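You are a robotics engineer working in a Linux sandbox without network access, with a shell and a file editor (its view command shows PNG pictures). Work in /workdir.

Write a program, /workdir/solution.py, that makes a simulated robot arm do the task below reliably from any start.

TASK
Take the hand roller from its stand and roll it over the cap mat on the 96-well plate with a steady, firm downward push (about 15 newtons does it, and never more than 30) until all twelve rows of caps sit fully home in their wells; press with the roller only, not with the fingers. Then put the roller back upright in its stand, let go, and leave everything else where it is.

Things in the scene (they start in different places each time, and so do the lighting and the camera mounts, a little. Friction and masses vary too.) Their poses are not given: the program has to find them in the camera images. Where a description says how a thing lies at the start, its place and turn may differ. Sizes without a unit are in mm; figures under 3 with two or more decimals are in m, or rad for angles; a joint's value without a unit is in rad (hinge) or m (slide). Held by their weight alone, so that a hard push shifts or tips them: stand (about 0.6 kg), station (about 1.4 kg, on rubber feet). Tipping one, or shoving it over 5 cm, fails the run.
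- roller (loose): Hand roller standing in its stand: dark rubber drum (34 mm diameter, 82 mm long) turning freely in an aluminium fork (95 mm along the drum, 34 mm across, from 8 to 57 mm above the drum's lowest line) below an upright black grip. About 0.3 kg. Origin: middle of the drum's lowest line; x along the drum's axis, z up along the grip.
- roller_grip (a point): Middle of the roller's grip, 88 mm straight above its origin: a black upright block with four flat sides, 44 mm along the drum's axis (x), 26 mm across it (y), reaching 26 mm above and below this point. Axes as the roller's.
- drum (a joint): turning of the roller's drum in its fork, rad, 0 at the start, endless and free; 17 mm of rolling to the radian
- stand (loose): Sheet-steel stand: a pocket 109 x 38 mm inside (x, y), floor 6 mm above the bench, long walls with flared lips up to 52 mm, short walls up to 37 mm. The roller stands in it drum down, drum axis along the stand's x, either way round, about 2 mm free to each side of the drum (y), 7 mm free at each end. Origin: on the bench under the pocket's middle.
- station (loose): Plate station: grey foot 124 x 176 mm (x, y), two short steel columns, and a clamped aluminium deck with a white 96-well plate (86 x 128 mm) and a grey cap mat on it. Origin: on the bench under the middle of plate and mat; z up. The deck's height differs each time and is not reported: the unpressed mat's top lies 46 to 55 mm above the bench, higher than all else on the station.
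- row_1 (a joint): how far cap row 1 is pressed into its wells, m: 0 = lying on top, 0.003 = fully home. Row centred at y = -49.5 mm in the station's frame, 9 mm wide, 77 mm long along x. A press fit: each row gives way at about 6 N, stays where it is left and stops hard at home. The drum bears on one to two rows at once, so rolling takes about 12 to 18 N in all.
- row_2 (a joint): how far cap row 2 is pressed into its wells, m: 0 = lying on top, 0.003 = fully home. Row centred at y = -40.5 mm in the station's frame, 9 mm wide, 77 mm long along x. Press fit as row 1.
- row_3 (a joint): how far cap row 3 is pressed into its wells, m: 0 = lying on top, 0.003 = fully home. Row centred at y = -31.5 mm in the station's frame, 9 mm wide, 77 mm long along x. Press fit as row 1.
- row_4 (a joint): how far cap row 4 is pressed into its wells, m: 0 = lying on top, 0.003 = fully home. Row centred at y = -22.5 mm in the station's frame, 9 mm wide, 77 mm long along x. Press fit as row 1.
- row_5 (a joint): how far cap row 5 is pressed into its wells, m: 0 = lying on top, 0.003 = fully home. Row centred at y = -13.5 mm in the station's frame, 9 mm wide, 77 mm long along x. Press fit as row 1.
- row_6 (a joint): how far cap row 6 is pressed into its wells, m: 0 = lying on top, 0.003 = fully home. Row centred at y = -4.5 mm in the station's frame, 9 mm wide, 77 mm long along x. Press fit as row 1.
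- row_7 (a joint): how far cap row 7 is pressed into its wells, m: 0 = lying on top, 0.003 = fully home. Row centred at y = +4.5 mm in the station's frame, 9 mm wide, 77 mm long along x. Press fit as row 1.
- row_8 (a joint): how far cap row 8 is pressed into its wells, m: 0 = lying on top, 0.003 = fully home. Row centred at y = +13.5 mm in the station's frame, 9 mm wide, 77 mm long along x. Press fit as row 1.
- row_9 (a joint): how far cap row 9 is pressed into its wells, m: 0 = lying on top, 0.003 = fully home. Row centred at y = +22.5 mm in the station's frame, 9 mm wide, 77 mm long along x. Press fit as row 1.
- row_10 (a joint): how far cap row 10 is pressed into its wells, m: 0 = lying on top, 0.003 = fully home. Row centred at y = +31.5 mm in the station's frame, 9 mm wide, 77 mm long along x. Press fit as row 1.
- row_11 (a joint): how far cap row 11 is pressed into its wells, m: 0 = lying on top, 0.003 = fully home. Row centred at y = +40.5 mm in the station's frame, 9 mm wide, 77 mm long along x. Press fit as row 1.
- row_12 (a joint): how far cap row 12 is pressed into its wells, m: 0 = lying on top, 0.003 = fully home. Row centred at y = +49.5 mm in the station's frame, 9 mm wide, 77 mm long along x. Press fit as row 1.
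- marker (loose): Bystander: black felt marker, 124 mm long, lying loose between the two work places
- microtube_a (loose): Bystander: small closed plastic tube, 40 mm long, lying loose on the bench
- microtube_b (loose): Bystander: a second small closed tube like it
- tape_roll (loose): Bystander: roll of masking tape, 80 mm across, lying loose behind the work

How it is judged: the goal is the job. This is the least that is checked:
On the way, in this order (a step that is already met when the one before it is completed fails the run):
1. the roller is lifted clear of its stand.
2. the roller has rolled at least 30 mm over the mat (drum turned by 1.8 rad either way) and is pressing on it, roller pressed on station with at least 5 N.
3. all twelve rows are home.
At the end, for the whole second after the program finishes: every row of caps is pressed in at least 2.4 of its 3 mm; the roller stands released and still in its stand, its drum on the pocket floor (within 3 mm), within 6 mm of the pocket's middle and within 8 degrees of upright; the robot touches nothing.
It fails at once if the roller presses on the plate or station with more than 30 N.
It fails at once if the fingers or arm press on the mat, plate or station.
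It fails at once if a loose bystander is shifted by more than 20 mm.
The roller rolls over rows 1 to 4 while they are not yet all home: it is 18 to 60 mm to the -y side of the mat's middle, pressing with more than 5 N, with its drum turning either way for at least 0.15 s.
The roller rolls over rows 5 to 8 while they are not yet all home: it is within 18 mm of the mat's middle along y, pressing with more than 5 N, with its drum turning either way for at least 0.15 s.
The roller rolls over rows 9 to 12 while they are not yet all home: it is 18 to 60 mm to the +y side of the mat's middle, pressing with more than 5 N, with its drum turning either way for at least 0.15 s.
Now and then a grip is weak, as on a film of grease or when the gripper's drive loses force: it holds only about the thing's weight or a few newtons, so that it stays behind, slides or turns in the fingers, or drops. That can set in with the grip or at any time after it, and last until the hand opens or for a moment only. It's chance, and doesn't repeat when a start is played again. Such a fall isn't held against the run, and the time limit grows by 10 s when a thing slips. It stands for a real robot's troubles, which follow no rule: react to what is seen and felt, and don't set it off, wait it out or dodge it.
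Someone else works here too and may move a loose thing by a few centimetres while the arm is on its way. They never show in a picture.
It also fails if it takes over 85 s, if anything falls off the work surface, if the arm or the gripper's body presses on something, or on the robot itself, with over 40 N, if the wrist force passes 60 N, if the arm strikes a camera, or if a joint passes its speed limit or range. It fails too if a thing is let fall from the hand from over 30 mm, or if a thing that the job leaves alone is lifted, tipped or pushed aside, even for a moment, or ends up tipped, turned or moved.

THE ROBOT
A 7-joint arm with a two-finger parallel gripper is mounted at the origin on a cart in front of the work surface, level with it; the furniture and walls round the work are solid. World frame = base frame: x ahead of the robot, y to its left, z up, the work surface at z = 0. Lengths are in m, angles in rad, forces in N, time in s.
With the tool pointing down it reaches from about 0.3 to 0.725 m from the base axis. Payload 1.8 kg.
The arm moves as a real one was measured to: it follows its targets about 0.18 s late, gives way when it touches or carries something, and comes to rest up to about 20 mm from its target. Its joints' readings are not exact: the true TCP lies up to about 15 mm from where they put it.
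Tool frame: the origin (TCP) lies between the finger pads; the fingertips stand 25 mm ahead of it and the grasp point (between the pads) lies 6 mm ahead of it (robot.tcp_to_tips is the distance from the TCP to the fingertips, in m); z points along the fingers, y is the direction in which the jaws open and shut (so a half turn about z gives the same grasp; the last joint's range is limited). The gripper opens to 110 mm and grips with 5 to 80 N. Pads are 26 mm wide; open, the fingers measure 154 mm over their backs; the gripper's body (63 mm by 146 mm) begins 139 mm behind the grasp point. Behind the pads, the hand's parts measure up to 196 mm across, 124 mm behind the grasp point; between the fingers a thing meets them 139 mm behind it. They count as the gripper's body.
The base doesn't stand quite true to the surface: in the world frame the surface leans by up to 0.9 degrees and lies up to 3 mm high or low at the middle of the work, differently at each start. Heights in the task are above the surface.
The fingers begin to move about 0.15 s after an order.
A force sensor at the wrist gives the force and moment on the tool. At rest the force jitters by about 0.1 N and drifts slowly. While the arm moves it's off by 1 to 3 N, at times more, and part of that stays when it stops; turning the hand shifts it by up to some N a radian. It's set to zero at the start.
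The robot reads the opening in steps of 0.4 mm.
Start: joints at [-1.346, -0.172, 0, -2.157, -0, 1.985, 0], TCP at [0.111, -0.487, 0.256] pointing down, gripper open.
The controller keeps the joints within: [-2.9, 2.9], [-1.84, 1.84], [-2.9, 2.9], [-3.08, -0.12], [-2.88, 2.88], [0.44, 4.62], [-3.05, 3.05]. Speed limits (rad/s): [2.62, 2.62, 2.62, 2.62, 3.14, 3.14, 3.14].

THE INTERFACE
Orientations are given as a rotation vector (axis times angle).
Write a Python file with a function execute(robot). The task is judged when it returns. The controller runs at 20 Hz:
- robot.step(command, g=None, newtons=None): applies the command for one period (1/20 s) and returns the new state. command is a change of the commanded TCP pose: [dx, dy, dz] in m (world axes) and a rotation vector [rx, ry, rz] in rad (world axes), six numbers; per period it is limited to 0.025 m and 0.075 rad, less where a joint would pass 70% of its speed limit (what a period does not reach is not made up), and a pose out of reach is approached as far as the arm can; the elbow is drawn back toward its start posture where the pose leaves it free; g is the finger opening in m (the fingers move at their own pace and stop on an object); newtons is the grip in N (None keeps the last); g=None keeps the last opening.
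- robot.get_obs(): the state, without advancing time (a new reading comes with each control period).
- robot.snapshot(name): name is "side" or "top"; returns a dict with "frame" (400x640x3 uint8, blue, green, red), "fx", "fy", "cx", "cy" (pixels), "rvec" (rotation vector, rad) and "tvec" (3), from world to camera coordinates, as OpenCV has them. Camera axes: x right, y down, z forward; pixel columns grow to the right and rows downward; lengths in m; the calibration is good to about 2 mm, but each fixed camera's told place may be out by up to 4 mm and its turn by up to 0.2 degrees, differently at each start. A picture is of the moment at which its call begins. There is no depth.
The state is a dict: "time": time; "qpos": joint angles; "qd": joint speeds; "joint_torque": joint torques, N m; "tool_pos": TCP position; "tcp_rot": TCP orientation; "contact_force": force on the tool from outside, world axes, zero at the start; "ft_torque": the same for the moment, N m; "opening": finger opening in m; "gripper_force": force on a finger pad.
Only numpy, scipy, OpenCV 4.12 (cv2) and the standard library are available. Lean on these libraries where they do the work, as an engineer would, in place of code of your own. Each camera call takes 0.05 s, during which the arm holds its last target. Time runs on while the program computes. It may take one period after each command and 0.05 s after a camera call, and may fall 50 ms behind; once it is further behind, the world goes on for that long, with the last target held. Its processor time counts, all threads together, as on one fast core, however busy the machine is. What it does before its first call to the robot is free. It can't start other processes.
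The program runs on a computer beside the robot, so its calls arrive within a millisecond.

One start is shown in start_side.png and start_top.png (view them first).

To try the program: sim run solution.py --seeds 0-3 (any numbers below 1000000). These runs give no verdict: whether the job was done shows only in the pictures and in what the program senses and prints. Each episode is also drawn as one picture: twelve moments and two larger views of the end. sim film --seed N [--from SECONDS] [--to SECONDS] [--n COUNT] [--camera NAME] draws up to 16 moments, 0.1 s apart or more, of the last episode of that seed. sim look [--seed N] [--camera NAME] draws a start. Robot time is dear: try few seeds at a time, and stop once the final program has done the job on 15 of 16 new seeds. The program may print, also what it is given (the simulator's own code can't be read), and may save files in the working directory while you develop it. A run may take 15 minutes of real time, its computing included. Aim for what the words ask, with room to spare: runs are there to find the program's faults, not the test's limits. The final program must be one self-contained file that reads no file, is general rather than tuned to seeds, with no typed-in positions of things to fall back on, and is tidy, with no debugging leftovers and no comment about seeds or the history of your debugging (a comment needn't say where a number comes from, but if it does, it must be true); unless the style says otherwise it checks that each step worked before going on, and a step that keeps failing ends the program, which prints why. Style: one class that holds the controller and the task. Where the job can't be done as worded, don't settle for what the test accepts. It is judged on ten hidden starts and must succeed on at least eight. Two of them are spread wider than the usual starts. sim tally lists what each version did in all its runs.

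View /workdir/start_side.png

View /workdir/start_top.png

```bash
cd /workdir; ls -la; sim --help; sim run --help; sim look --help; sim film --help; python3 -c "import cv2,scipy,numpy;print(cv2.__version__,scipy.__version__,numpy.__version__)"; nproc
```

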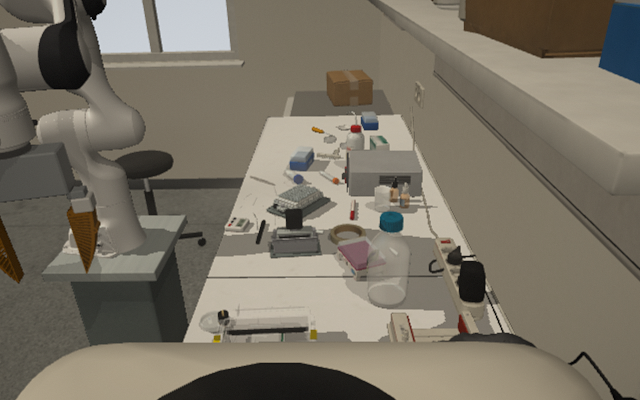

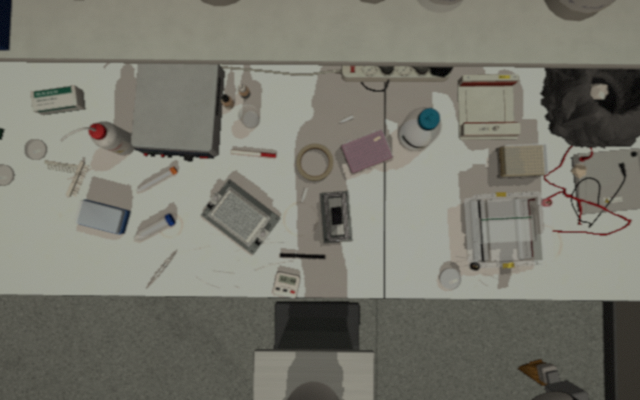

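```text
total 632
drwxr-xr-x  3 agent agent   4096 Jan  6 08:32 .
drwxr-xr-x 23 root  root    4096 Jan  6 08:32 ..
drwxr-xr-x  2 agent agent   4096 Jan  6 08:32 pics
-rw-r--r--  1 agent agent 334250 Jan  1  1970 start_side.png
-rw-r--r--  1 agent agent 298716 Jan  1  1970 start_top.png
usage: sim [-h] {run,look,film,tally} ...

positional arguments:
  {run,look,film,tally}

options:
  -h, --help            show this help message and exit
usage: sim run [-h] [--seeds SEEDS] [--film] program

positional arguments:
  program

options:
  -h, --help     show this help message and exit
  --seeds SEEDS
  --film
usage: sim look [-h] [--seed SEED] [--camera CAMERA]

options:
  -h, --help       show this help message and exit
  --seed SEED
  --camera CAMERA
usage: sim film [-h] [--seed SEED] [--from START] [--to STOP] [--n N]
                [--camera CAMERA]

options:
  -h, --help       show this help message and exit
  --seed SEED
  --from START
  --to STOP
  --n N
  --camera CAMERA
4.12.0 1.16.1 2.3.5
4
```

```bash
cd /workdir; ls pics; time sim look --seed 1; sim look --seed 1 --camera top; ls -la pics; sim tally
cat > grab.py <<'E'
import numpy as np, pickle, time, os
def execute(robot):
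    o=robot.get_obs(); print(o)
    d={n:robot.snapshot(n) for n in("side","top")}
    d2={n:robot.snapshot(n) for n in("side","top")}
    for n in d: print(n,{k:v for k,v in d[n].items() if k!='frame'}, np.abs(d[n]['frame'].astype(int)-d2[n]['frame']).mean())
    print([a for a in dir(robot) if not a.startswith('_')], robot.tcp_to_tips)
    os.makedirs('data',exist_ok=True)
    pickle.dump((d,d2),open('data/s_%d.pkl'%time.time_ns(),'wb'))
E
time sim run grab.py --seeds 0-1; ls data pics
```

```text
picture: /workdir/pics/look_1.png
picture: /workdir/pics/look_2.png
total 640
drwxr-xr-x 2 agent agent   4096 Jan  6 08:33 .
drwxr-xr-x 3 agent agent   4096 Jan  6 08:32 ..
-rw-r--r-- 1 agent agent 345645 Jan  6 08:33 look_1.png
-rw-r--r-- 1 agent agent 297785 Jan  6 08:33 look_2.png
no runs yet
seed 0: ran (1.5 s)
  peaks (forces smoothed over 0.04 s; joint_speed as a share of its limit): {'wrist_N': 0.07, 'joint_speed': 0.0}
  printed:
    {'time': 0.0, 'qpos': array([-1.34600203e+00, -1.71253258e-01,  3.87650826e-06, -2.16153088e+00,
           -2.78330717e-08,  1.98499885e+00,  3.50611424e-06]), 'qd': array([-0.0021423 , -0.00233085, -0.00198306, -0.0016489 ,  0.00068181,
            0.00343425,  0.00232006]), 'joint_torque': array([ -0.08291163, -27.23957127,  -0.20245423,  25.82925006,
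             0.74861842,   2.82330988,   0.13466387]), 'tool_pos': array([ 0.11101825, -0.48551077,  0.25362611]), 'tcp_rot': array([-2.45400521,  1.95621079,  0.00647777]), 'contact_force': array([0., 0., 0.]), 'ft_torque': array([-0.00341967, -0.00221197, -0.00514372]), 'gripper_force': 0.0, 'opening': 0.110668}
    side {'fx': 476.7425775288629, 'fy': 476.7425775288629, 'cx': 310.1392196204642, 'cy': 209.04515257426283, 'rvec': array([ 2.04373019, -0.00939303, -0.02170091]), 'tvec': array([-0.54338081,  0.07888104,  1.3711176 ])} 0.9524127604166667
    top {'fx': 518.0692158107037, 'fy': 518.0692158107037, 'cx': 322.9130212250172, 'cy': 200.53092621770878, 'rvec': array([ 2.18972336, -2.18121368,  0.062915  ]), 'tvec': array([0.00372299, 0.56718579, 1.36408617])} 0.88337890625
    ['Unreachable', 'get_obs', 'snapshot', 'step', 'tcp_to_tips'] 0.025
seed 1: ran (1.5 s)
  peaks (forces smoothed over 0.04 s; joint_speed as a share of its limit): {'wrist_N': 0.06, 'joint_speed': 0.0}
  printed:
    {'time': 0.0, 'qpos': array([-1.34599974e+00, -1.71273566e-01,  4.66917801e-07, -2.16155123e+00,
            5.05533569e-07,  1.98500414e+00, -9.47641313e-07]), 'qd': array([-0.00211241,  0.0002126 ,  0.00242732,  0.00224801,  0.00131089,
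            0.00180609,  0.00099779]), 'joint_torque': array([  0.30194997, -27.37453185,   0.26137235,  25.83899654,
             0.8090639 ,   2.81990219,   0.1339374 ]), 'tool_pos': array([ 0.11101682, -0.48550605,  0.2536271 ]), 'tcp_rot': array([-2.45401022,  1.95620842,  0.00647029]), 'contact_force': array([0., 0., 0.]), 'ft_torque': array([ 0.00507588, -0.01161337,  0.00343593]), 'gripper_force': 0.0, 'opening': 0.110668}
    side {'fx': 476.7425775288629, 'fy': 476.7425775288629, 'cx': 310.1392196204642, 'cy': 209.04515257426283, 'rvec': array([ 2.08440863,  0.00979419, -0.03656498]), 'tvec': array([-0.54419735,  0.0511711 ,  1.38862096])} 0.9254231770833333
    top {'fx': 518.0692158107037, 'fy': 518.0692158107037, 'cx': 322.9130212250172, 'cy': 200.53092621770878, 'rvec': array([ 2.19047915, -2.23288396,  0.03967201]), 'tvec': array([-0.00399749,  0.53559919,  1.37849133])} 0.89441015625
    ['Unreachable', 'get_obs', 'snapshot', 'step', 'tcp_to_tips'] 0.025
2 run
data:
s_1799224416841134869.pkl
s_1799224417893787272.pkl

pics:
look_1.png
look_2.png

real	0m4.308s
user	0m0.021s
sys	0m0.008s

real	0m4.901s
user	0m0.013s
sys	0m0.013s
```

```bash
cd /workdir; cat > grab.py <<'E'
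import numpy as np, pickle, time, os
def execute(robot):
    d={n:robot.snapshot(n) for n in("side","top")}
    d2={n:robot.snapshot(n) for n in("side","top")}
    t=time.time_ns()
    print(t)
    pickle.dump((d,d2),open('data/s_%d.pkl'%t,'wb'))
E
sim run grab.py --seeds 2-19 > g.log; cat g.log | grep -E "^seed|^ +[0-9]" | paste - - 
cat > util.py <<'E'
import numpy as np, cv2, pickle, glob
def proj(c,P):
    R=cv2.Rodrigues(c['rvec'])[0]; q=np.asarray(P)@R.T+c['tvec']
    return np.stack([c['fx']*q[...,0]/q[...,2]+c['cx'],c['fy']*q[...,1]/q[...,2]+c['cy']],-1)
def load(i): return pickle.load(open('data/seed%d.pkl'%i,'rb'))
E
```

```text
seed 2: ran (1.5 s)	    1799224436236581952
seed 3: ran (1.5 s)	    1799224436093351170
seed 4: ran (1.5 s)	    1799224437568475175
seed 5: ran (1.5 s)	    1799224437888452264
seed 6: ran (1.5 s)	    1799224444012821164
seed 7: ran (1.5 s)	    1799224444832696270
seed 8: ran (1.5 s)	    1799224445018120643
seed 9: ran (1.5 s)	    1799224445622334795
seed 10: ran (1.5 s)	    1799224450261244723
seed 11: ran (1.5 s)	    1799224450958614622
seed 12: ran (1.5 s)	    1799224451009526258
seed 13: ran (1.5 s)	    1799224453612020810
seed 14: ran (1.5 s)	    1799224455999052727
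seed 15: ran (1.5 s)	    1799224458673304980
seed 16: ran (1.5 s)	    1799224460198604521
seed 17: ran (1.5 s)	    1799224460363965869
seed 18: ran (1.5 s)	    1799224461794124212
seed 19: ran (1.5 s)	    1799224463603259846
```

```bash
cd /workdir; grep -E "^seed|^ +[0-9]" g.log | paste - - | awk '{gsub(":","",$2); system("mv data/s_"$NF".pkl data/seed"$2".pkl")}'; ls data; mv data/s_1799224416841134869.pkl data/a.pkl; mv data/s_1799224417893787272.pkl data/b.pkl
python3 - <<'E'
from util import *
import os
for f in 'ab':
    d,_=pickle.load(open(f'data/{f}.pkl','rb'))
    os.rename(f'data/{f}.pkl','data/seed%d.pkl'%(0 if abs(d['side']['rvec'][0]-2.04373)<1e-4 else 1))
for n in('top','side'):
    ims=[]
    for i in range(20):
        d,_=load(i);c=d[n]
        R=cv2.Rodrigues(c['rvec'])[0]
        if i<4:print(n,-R.T@c['tvec'])
        u,v=proj(c,[0.52,0,0]).astype(int)
        im=c['frame'][v-75:v+75,u-120:u+120] if n=='top' else c['frame'][v-75:v+75,u-120:u+120]
        im=cv2.resize(im,None,fx=2,fy=2,interpolation=cv2.INTER_CUBIC)
        cv2.putText(im,str(i),(5,20),0,.7,(0,0,255),2);ims.append(im)
    cv2.imwrite(f'pics/all_{n}.png',np.vstack([np.hstack(ims[k:k+4]) for k in range(0,20,4)]))
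E
```

View /workdir/pics/all_top.png

View /workdir/pics/all_side.png

```text
s_1799224416841134869.pkl
s_1799224417893787272.pkl
seed10.pkl
seed11.pkl
seed12.pkl
seed13.pkl
seed14.pkl
seed15.pkl
seed16.pkl
seed17.pkl
seed18.pkl
seed19.pkl
seed2.pkl
seed3.pkl
seed4.pkl
seed5.pkl
seed6.pkl
seed7.pkl
seed8.pkl
seed9.pkl
top [ 0.47836767 -0.00355294  1.39771113]
top [ 0.49754822 -0.00218565  1.39268153]
top [ 0.46102978 -0.02465748  1.41774461]
top [ 0.45922723 -0.01654694  1.41036871]
side [ 0.56012835 -1.18310967  0.6840732 ]
side [ 0.58635677 -1.17157009  0.71459545]
side [ 0.58014891 -1.18575226  0.69613222]
side [ 0.54917252 -1.18481941  0.69779542]
```

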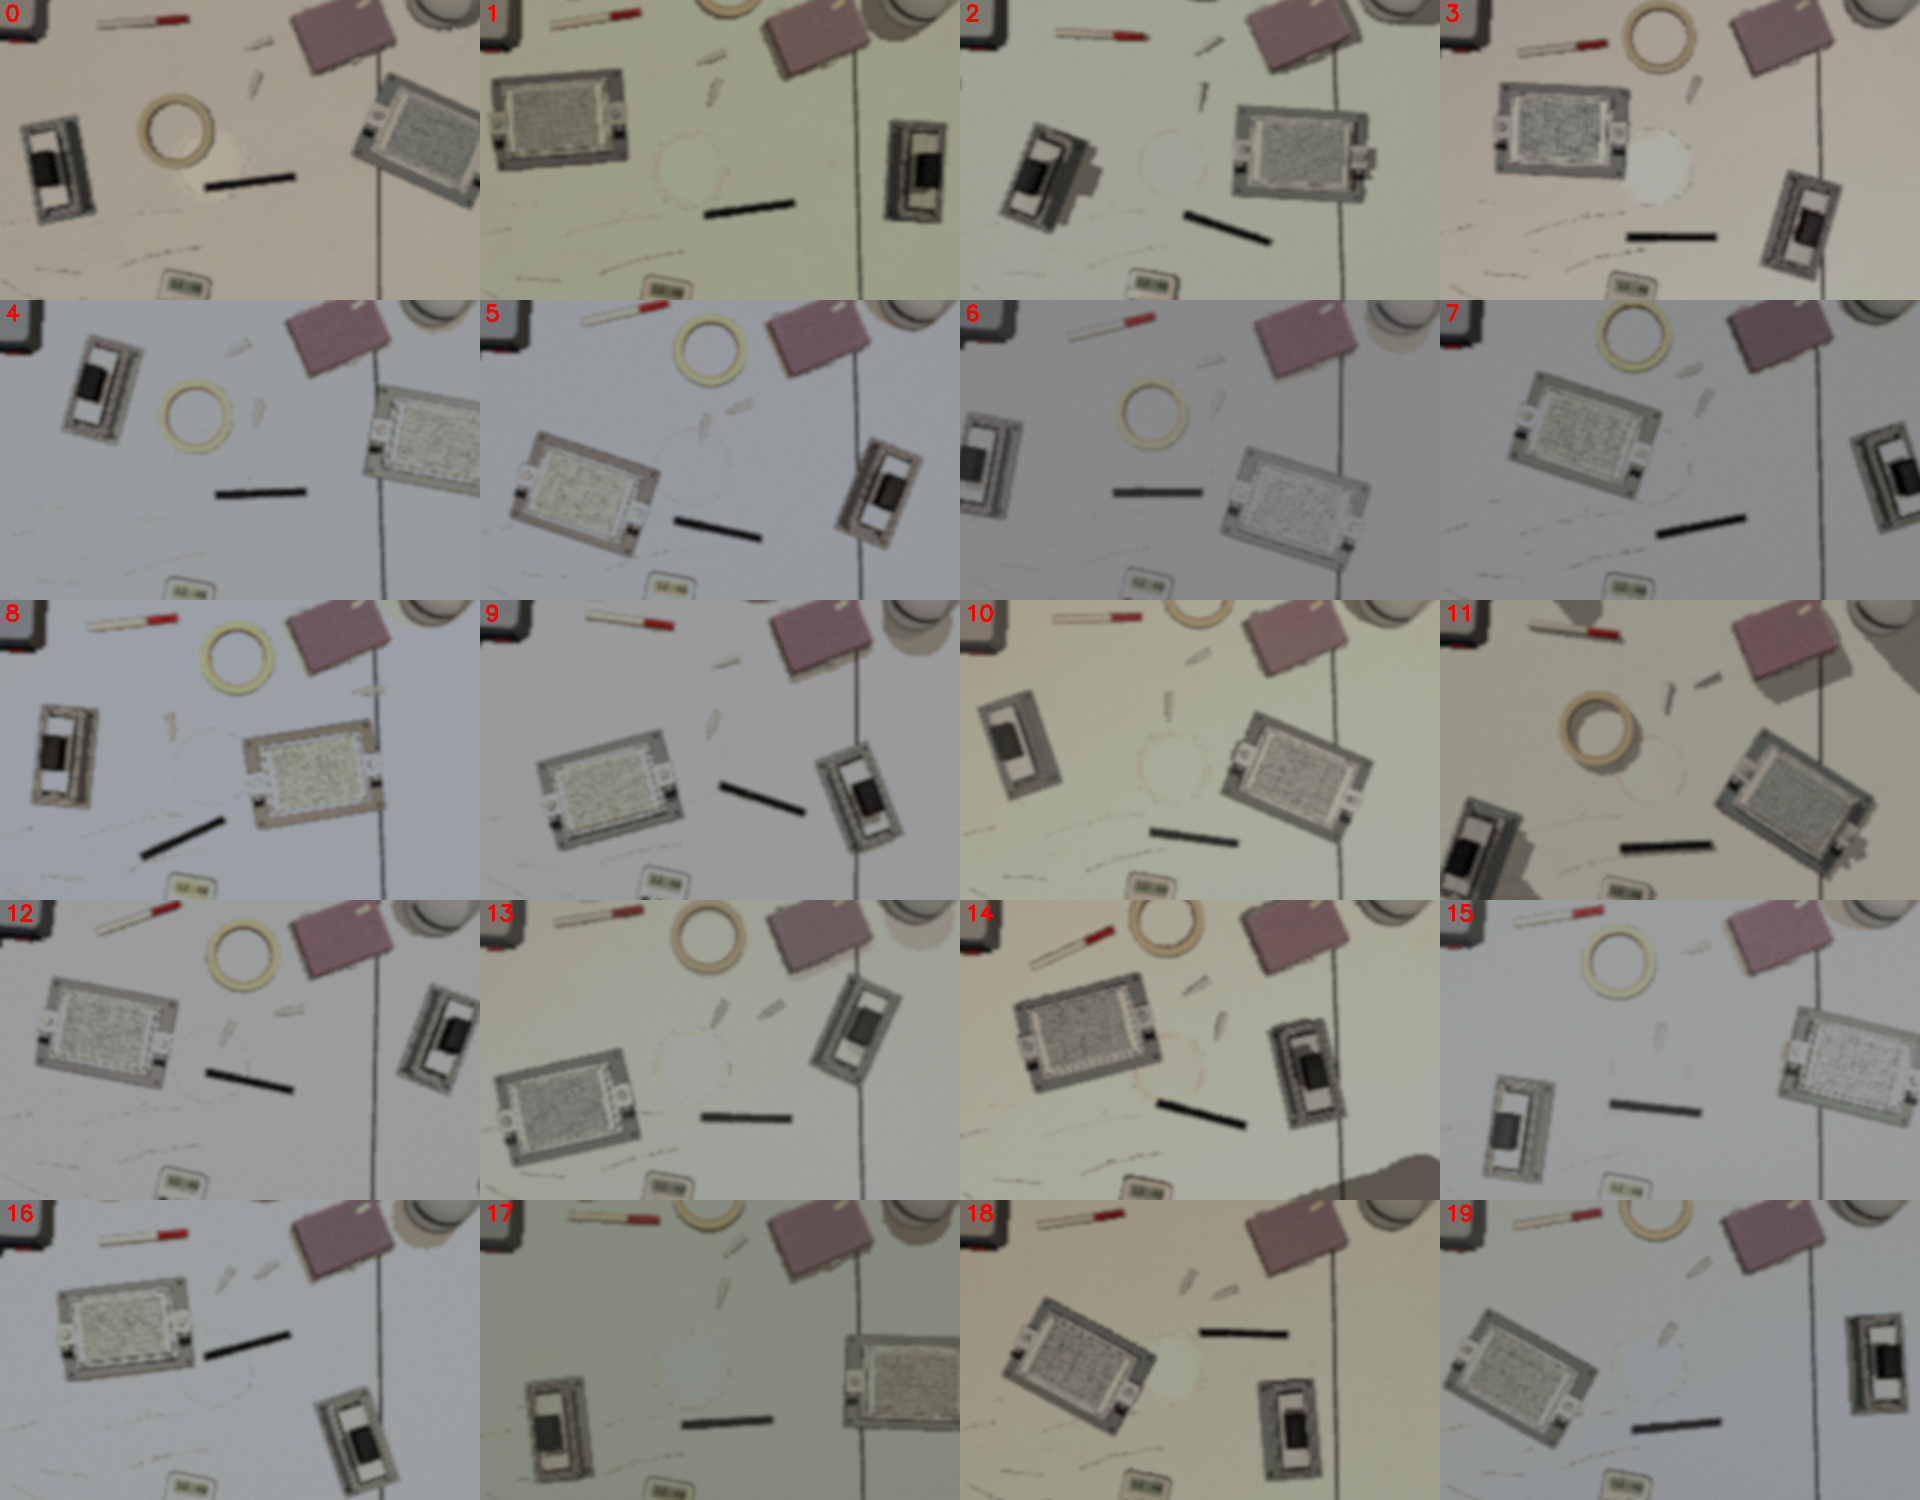

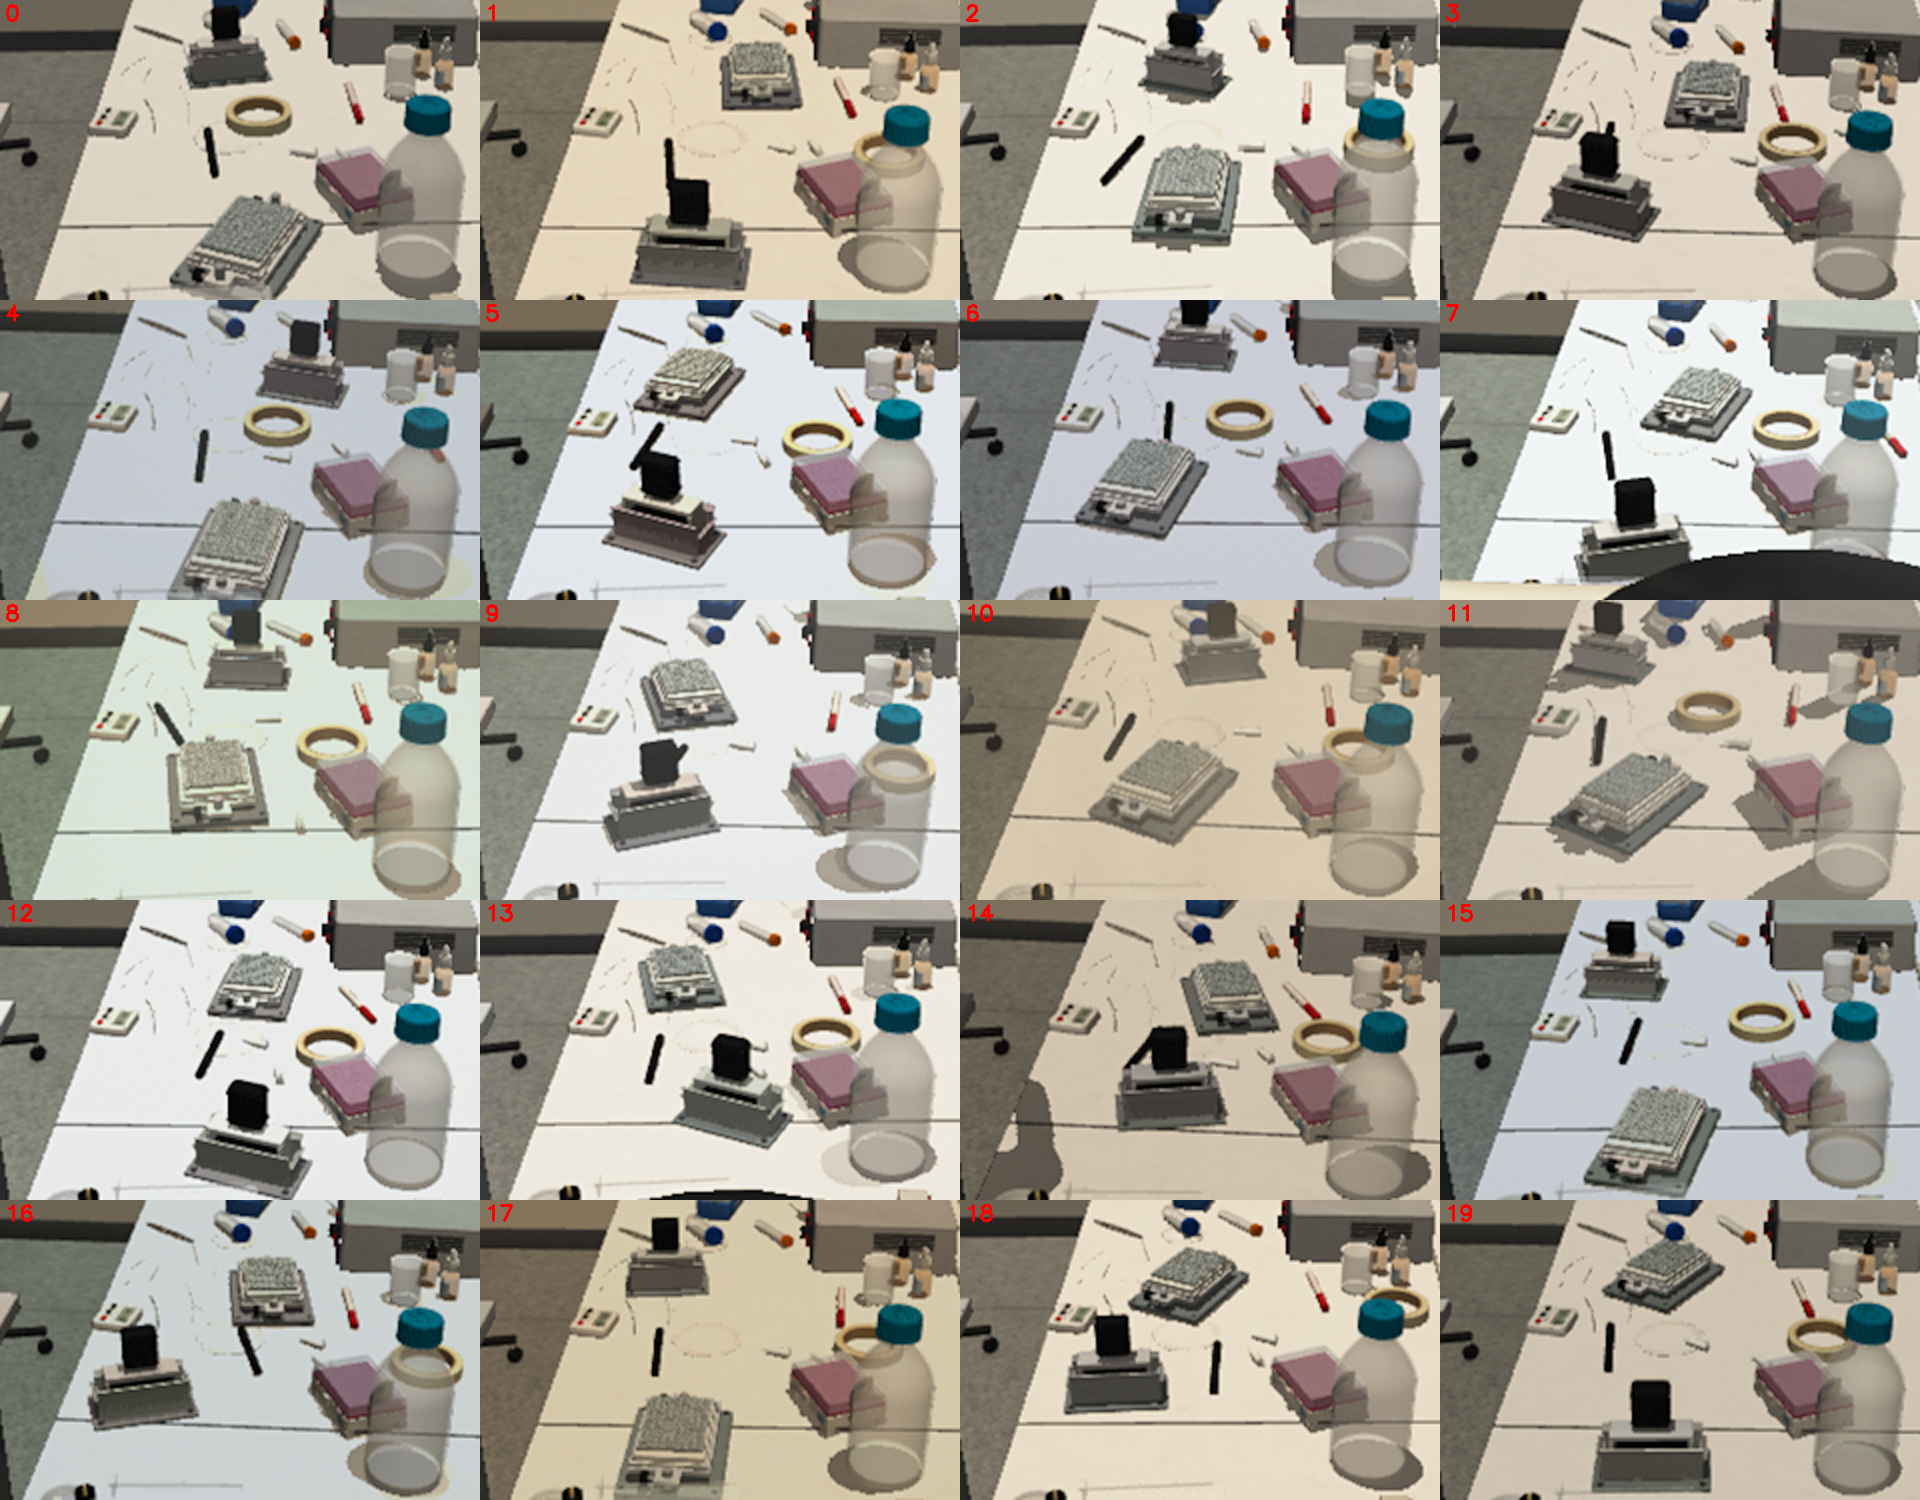

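```bash
cd /workdir; python3 - <<'E'
from util import *
def crop(i,n,P,r=45,s=7):
    d,d2=load(i);c=d[n];u,v=proj(c,P).astype(int)
    f=((c['frame'].astype(float)+d2[n]['frame'])/2)
    im=f[v-r:v+r,u-r:u+r]; im=(255*np.clip(im/im.max(),0,1)**0.75).astype(np.uint8)
    return cv2.resize(im,None,fx=s,fy=s,interpolation=cv2.INTER_CUBIC)
a=np.hstack([crop(18,'top',[.43,-.12,.05]),crop(18,'side',[.43,-.12,.05]),crop(19,'side',[.5,-.28,.05])])
b=np.hstack([crop(2,'top',[.5,-.16,.03]),crop(2,'side',[.5,-.16,.03]),crop(0,'side',[.54,-.25,.03])])
cv2.imwrite('pics/z.png',np.vstack([a,b]))
E
```

View /workdir/pics/z.png

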